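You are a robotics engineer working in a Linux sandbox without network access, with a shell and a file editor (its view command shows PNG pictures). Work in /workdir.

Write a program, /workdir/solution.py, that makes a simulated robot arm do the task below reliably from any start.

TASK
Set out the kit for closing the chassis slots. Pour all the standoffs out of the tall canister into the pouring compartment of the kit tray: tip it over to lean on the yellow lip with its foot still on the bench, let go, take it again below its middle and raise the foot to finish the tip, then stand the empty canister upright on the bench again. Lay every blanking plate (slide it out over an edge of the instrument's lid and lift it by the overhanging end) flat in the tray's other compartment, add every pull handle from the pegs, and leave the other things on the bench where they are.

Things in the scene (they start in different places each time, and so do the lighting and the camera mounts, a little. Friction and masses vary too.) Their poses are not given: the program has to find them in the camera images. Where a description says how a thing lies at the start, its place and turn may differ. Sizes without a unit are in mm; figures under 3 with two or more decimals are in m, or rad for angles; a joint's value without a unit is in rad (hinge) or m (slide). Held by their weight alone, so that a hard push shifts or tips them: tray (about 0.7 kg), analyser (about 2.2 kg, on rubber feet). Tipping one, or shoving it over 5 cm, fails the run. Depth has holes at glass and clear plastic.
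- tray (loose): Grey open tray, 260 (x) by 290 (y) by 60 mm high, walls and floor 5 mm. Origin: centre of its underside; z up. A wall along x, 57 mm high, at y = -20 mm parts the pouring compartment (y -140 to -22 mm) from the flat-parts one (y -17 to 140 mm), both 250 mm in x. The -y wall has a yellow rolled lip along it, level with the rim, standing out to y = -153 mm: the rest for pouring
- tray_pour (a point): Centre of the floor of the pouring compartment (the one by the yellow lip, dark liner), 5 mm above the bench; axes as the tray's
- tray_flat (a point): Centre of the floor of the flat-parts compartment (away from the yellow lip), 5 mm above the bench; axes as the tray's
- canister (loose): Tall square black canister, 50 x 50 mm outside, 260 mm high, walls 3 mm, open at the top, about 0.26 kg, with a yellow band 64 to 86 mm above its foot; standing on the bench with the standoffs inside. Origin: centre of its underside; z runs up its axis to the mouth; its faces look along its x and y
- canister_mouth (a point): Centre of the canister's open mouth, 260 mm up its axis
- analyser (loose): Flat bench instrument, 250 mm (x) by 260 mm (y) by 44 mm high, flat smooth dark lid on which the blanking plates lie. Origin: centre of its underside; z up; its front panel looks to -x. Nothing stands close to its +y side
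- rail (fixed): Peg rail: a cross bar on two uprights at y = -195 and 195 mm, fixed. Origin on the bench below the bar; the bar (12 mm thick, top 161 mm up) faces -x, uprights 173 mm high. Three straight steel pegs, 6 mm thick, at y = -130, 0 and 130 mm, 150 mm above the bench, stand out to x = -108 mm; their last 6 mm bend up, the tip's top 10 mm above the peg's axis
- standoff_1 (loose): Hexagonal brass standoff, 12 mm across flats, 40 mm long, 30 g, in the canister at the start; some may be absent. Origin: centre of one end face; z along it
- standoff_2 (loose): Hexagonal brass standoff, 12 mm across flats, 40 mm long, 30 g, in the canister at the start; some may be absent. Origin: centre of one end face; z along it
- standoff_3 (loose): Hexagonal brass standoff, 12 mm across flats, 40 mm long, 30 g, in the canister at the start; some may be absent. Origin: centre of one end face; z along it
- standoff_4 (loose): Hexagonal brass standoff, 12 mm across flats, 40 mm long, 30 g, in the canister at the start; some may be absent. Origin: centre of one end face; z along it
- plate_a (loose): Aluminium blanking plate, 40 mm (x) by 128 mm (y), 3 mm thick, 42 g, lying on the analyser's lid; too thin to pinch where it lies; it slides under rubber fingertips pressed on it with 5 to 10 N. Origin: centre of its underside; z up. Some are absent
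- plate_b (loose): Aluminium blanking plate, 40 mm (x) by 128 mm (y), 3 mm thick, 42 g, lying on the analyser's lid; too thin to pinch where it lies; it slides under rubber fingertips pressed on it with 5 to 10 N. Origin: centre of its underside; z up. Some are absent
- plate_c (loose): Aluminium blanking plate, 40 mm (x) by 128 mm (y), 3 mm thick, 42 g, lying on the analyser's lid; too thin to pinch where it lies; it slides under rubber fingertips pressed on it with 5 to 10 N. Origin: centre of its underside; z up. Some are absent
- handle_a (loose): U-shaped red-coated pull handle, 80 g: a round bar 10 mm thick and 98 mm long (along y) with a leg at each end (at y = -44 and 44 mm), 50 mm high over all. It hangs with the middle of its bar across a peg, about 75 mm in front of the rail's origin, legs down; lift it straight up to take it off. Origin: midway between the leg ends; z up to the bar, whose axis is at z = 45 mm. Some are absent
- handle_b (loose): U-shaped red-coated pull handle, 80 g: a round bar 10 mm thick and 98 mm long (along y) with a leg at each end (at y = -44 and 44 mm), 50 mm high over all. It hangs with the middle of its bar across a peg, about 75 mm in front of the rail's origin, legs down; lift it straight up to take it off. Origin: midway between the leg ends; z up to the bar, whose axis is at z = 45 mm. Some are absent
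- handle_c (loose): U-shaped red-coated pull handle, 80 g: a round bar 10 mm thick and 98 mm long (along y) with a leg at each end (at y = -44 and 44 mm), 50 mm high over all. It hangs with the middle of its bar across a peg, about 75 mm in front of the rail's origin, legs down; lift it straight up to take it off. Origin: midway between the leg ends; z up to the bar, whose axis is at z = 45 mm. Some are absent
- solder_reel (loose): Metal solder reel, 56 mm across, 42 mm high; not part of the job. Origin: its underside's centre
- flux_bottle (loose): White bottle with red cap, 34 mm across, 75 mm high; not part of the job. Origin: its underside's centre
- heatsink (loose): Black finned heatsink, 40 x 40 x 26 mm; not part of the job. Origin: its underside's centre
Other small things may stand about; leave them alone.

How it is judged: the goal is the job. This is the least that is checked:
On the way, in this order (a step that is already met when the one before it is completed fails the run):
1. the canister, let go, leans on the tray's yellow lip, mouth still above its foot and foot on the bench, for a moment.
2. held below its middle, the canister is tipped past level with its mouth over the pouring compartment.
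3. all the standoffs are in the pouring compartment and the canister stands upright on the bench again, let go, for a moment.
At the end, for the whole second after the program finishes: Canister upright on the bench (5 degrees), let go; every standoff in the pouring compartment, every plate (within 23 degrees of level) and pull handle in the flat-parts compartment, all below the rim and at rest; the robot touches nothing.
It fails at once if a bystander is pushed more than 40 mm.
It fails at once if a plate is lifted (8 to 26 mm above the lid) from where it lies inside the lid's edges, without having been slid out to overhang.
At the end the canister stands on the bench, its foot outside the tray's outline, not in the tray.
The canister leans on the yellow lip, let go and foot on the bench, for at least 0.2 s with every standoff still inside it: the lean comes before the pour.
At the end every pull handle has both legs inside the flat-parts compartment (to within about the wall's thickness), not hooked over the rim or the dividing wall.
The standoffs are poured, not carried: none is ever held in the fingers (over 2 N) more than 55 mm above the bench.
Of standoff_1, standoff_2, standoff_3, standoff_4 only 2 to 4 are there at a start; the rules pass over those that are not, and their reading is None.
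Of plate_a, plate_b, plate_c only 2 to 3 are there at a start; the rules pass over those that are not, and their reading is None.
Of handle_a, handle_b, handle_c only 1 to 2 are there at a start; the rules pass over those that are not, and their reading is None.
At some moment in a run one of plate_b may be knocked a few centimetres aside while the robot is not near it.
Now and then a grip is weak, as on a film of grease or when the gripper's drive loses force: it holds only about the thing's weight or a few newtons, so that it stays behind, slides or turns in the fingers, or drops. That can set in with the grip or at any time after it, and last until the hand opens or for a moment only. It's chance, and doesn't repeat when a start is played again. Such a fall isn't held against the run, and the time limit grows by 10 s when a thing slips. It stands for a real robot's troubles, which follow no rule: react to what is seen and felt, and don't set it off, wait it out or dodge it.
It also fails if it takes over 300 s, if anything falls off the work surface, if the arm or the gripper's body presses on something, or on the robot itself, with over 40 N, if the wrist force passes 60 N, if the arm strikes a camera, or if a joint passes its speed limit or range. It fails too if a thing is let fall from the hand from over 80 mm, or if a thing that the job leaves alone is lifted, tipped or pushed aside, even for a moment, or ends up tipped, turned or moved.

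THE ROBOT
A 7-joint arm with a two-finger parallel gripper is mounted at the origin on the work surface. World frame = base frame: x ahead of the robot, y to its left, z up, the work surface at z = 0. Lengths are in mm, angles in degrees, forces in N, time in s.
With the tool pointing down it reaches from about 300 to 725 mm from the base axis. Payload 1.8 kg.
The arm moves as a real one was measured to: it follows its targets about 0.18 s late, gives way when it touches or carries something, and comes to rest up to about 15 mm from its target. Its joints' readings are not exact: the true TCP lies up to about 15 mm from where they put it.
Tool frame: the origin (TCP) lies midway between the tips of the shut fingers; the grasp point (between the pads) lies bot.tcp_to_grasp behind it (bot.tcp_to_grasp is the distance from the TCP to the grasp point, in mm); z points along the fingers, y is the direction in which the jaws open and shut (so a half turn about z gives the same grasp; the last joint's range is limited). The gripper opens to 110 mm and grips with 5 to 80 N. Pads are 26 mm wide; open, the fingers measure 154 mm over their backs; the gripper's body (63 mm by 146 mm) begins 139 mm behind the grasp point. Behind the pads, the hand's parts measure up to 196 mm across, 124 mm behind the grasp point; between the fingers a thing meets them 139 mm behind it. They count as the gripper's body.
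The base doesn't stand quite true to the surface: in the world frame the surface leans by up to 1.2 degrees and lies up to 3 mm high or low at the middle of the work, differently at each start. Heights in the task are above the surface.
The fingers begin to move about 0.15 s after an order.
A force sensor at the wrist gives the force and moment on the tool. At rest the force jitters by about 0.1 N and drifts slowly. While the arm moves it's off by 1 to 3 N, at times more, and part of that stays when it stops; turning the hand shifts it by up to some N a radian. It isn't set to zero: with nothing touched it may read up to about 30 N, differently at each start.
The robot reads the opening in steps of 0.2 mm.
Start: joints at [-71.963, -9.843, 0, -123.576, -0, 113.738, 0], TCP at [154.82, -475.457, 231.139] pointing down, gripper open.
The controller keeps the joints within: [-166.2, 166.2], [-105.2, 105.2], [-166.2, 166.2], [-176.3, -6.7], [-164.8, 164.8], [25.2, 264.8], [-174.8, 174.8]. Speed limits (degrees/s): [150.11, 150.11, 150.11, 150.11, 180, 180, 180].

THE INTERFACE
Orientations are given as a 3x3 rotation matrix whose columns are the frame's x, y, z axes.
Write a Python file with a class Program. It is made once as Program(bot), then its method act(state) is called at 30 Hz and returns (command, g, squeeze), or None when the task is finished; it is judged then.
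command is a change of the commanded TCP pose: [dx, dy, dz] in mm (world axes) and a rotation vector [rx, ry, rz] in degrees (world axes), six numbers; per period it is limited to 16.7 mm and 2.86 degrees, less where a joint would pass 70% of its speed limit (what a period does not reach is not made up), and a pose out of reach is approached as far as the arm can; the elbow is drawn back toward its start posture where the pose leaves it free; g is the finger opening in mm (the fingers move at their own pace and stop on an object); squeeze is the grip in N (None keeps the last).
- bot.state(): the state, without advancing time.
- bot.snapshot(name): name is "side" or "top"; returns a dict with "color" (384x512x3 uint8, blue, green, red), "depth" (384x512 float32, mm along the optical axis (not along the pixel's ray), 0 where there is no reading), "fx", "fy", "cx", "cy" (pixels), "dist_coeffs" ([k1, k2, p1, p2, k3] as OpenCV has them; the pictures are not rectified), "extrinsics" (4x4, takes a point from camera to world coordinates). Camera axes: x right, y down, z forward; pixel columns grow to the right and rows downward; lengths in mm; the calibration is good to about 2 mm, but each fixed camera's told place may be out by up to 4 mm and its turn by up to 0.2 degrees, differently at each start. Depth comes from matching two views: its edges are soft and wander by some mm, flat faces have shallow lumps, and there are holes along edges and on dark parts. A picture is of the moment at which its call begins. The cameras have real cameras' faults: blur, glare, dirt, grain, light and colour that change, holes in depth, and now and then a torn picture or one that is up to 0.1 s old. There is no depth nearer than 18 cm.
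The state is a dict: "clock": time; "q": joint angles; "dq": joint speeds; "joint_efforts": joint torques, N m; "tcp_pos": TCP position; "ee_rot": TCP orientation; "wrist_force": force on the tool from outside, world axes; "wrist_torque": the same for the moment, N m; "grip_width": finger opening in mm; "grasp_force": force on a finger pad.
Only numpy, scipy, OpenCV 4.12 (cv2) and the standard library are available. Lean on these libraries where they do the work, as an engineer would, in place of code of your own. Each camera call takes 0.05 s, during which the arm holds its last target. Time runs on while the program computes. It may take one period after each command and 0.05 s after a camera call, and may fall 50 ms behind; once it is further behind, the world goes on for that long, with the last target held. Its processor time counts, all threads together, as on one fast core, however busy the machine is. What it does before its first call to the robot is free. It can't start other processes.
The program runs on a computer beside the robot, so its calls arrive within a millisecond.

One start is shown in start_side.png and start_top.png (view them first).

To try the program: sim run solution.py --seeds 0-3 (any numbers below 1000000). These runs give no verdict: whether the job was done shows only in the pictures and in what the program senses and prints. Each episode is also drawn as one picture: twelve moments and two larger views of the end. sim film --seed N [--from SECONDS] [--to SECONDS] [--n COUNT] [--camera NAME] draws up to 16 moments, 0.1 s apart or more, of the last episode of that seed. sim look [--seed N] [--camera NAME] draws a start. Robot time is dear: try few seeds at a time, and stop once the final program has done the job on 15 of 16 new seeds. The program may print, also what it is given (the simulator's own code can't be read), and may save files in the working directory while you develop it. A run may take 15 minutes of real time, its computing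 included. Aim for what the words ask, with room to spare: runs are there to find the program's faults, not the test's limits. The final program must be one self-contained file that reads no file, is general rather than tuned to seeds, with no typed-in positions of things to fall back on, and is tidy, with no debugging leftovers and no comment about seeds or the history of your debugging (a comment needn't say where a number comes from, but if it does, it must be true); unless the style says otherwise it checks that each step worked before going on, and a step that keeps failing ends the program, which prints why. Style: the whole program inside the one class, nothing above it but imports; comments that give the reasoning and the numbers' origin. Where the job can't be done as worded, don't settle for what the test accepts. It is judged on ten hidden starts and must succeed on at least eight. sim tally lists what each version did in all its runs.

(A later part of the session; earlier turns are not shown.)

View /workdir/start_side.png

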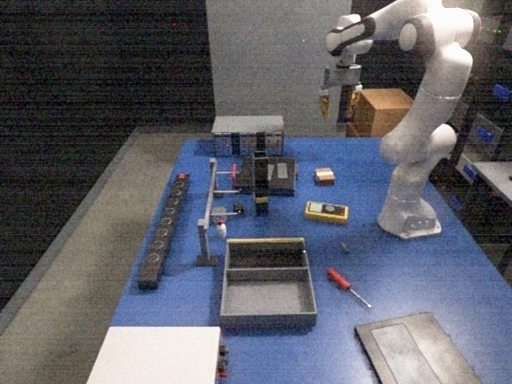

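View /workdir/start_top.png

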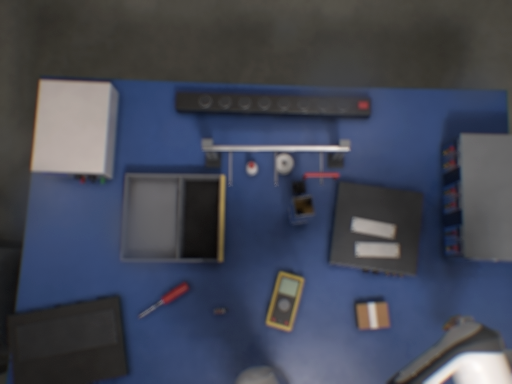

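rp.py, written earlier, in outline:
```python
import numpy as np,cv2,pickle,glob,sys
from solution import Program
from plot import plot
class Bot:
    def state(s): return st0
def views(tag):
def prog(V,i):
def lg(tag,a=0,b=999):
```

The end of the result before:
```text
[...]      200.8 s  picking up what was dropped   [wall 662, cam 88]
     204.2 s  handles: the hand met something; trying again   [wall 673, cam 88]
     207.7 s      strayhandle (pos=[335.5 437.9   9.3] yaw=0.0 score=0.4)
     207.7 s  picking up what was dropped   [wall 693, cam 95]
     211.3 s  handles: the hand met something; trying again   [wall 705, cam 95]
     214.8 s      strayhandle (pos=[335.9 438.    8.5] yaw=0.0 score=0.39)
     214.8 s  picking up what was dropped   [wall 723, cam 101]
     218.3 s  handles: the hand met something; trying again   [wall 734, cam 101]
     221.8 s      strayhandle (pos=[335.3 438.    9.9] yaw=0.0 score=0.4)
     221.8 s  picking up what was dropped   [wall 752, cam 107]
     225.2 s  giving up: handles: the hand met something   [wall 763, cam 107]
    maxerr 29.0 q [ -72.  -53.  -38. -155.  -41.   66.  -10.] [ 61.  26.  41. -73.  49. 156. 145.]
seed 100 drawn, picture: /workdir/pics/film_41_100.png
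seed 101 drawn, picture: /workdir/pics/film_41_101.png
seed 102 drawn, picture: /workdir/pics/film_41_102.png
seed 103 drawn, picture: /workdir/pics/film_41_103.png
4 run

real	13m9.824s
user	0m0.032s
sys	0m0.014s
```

```bash
cd /workdir; python3 -c "
from rp import *
o=[]
for t,I in(('r76157',[0,6,7,-1]),('r41424',[0,6,7,-1]),('r71338',[0,6,7,-1]),('r41192',[0,-8,-7,-1])):
  n=len(views(t)); sheet(t,[i%n for i in I]); o.append(cv2.imread('v/f.png'))
cv2.imwrite('v/f.png',np.vstack(o)); lg('r76157',16,45)
"; sim film --seed 100 --from 18 --to 27 --n 12
```

View /workdir/v/f.png

View /workdir/v/p.png

View /workdir/pics/part_4_100.png

```text
picture: /workdir/pics/part_4_100.png
```

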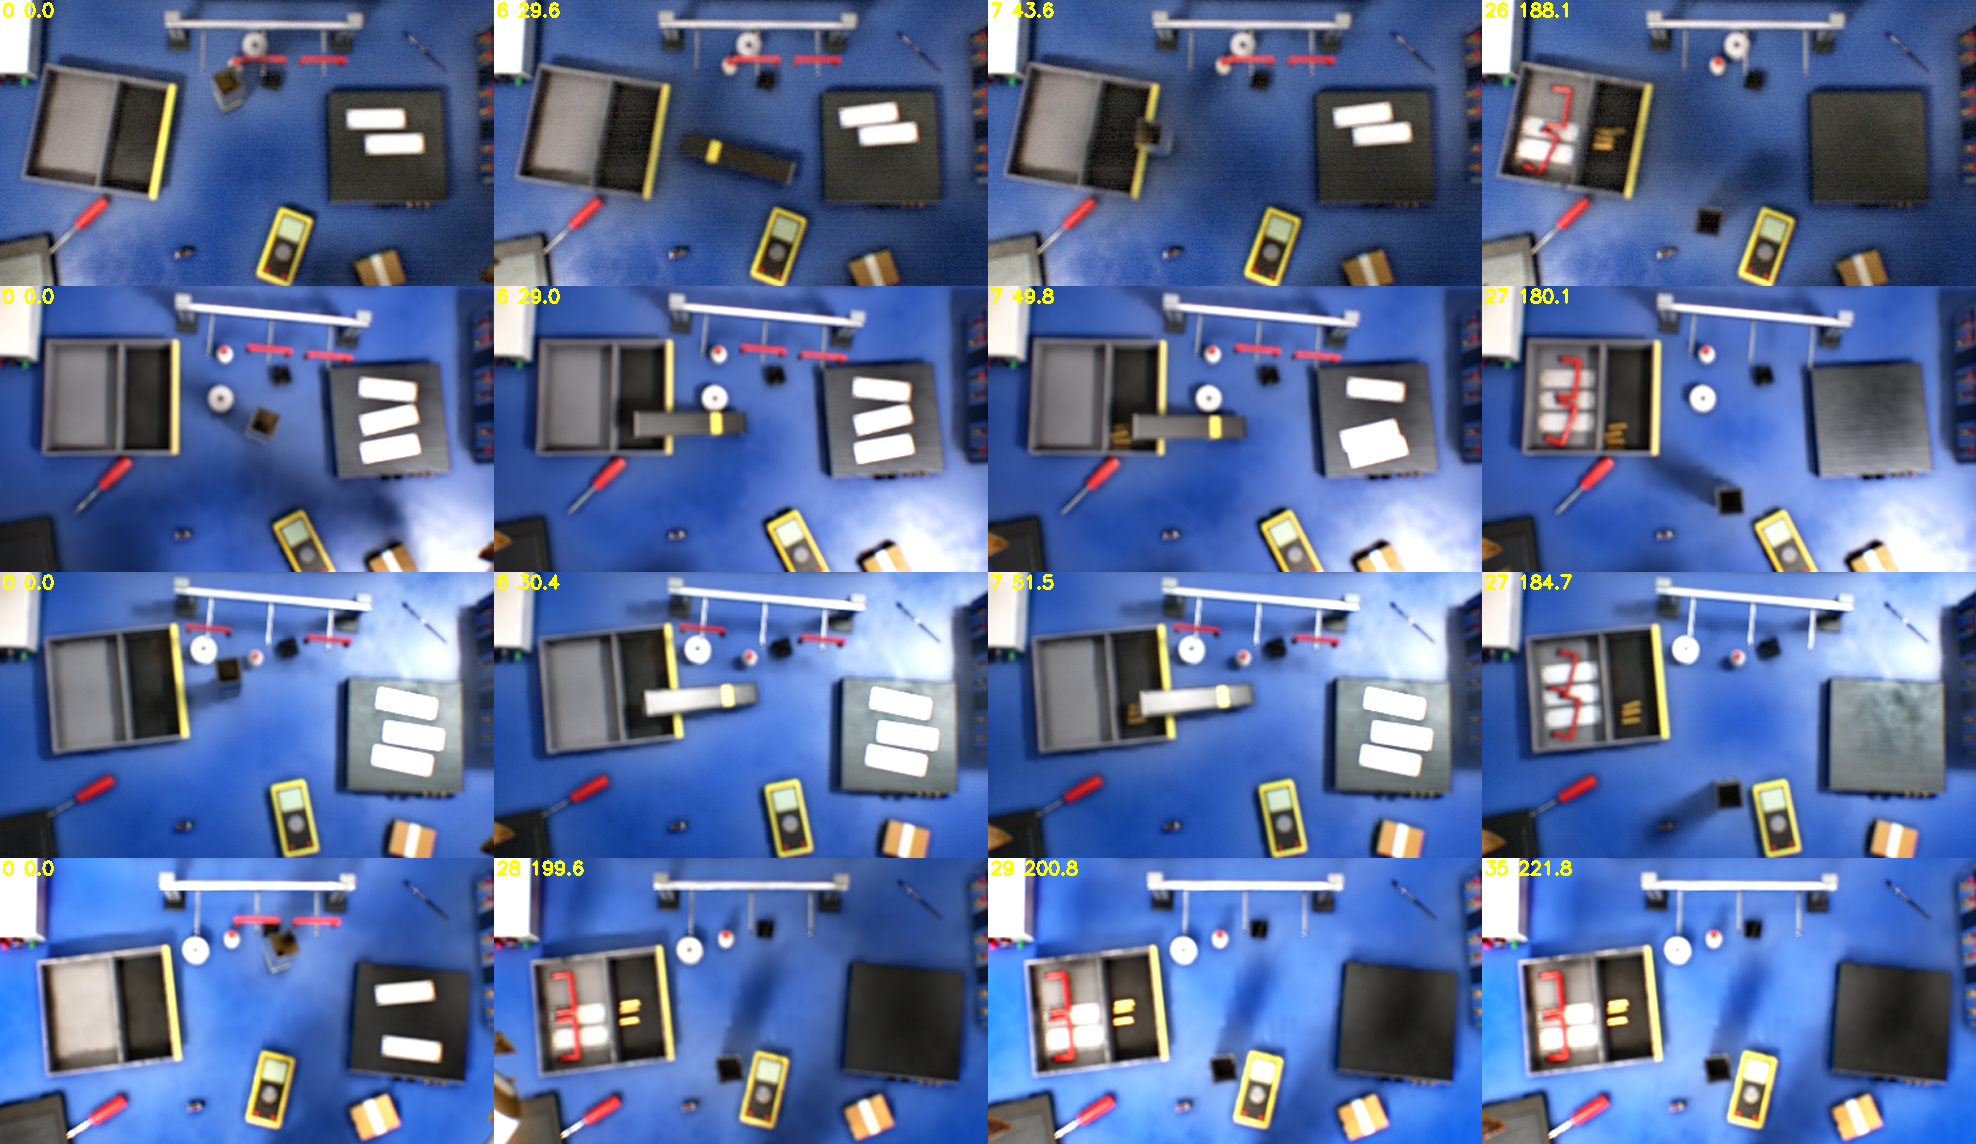

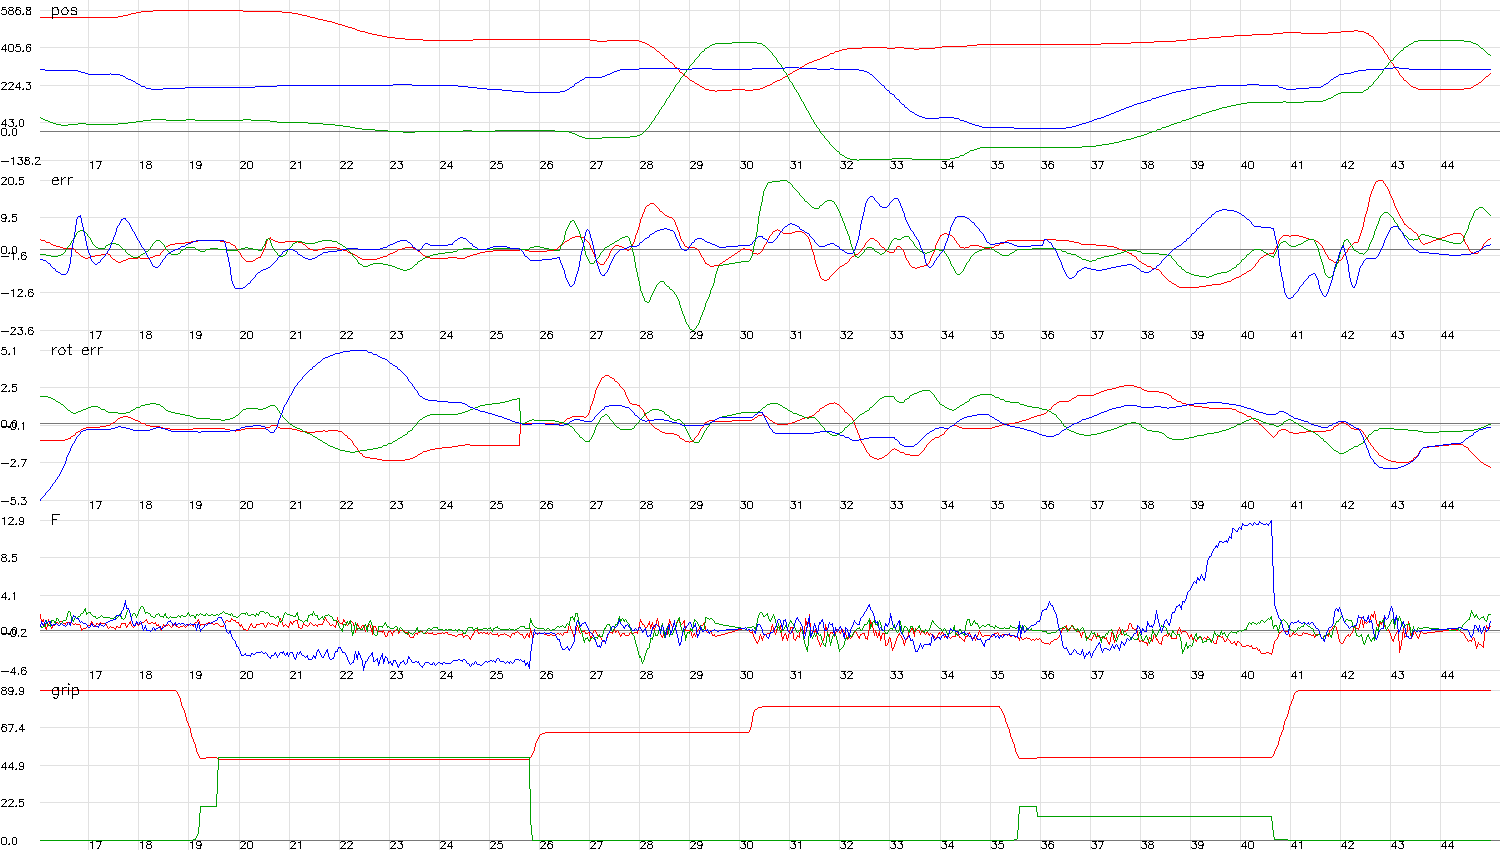

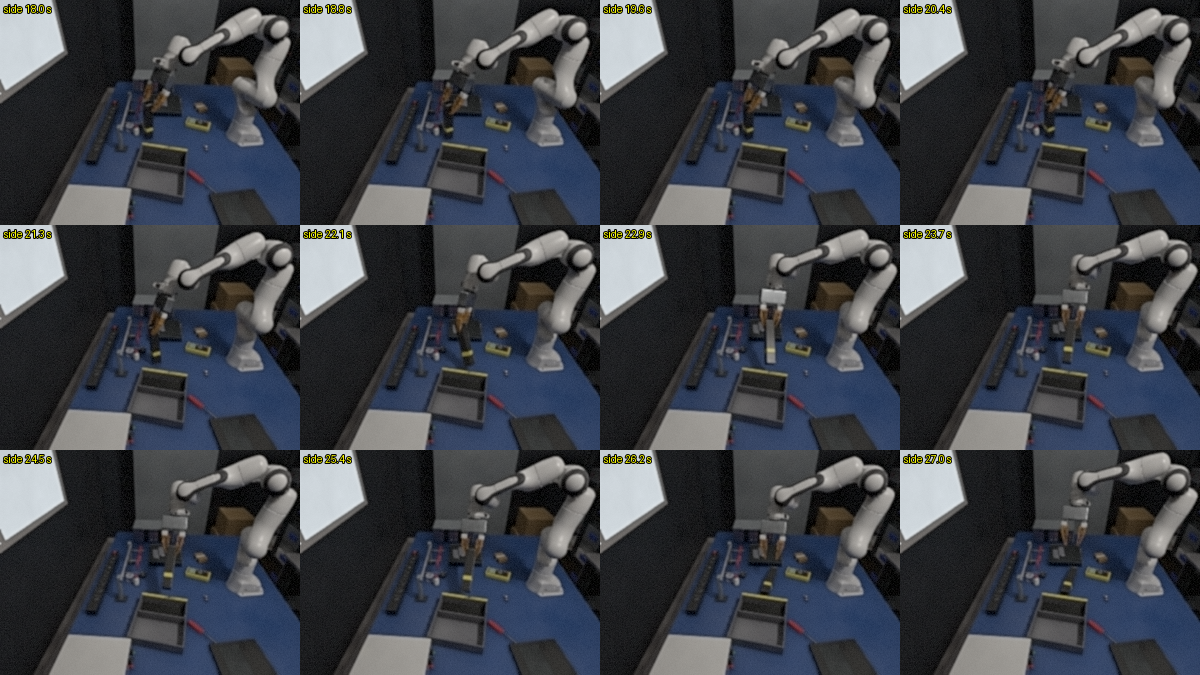

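```bash
cd /workdir; python3 -c "
from rp import *
V=views('r41192'); p=prog(V,len(V)-1); i=[k for k,v in enumerate(V) if 158<v[0]<160][-1]; top=V[i][1]
a=p.tint(V[0][1],'red'); b=p.tint(top,'red'); d=np.clip(b-cv2.dilate(a,np.ones((5,5))),0,1)
g=lambda x:np.dstack([x*255]*3)
im=np.vstack([np.hstack([V[0][1].colour[130:350,60:330],top.colour[130:350,60:330]]),np.hstack([g(a)[130:350,60:330],g(d)[130:350,60:330]])]).clip(0,255).astype(np.uint8)
cv2.imwrite('v/f.png',cv2.resize(im,None,fx=2,fy=2))"
```

View /workdir/v/f.png

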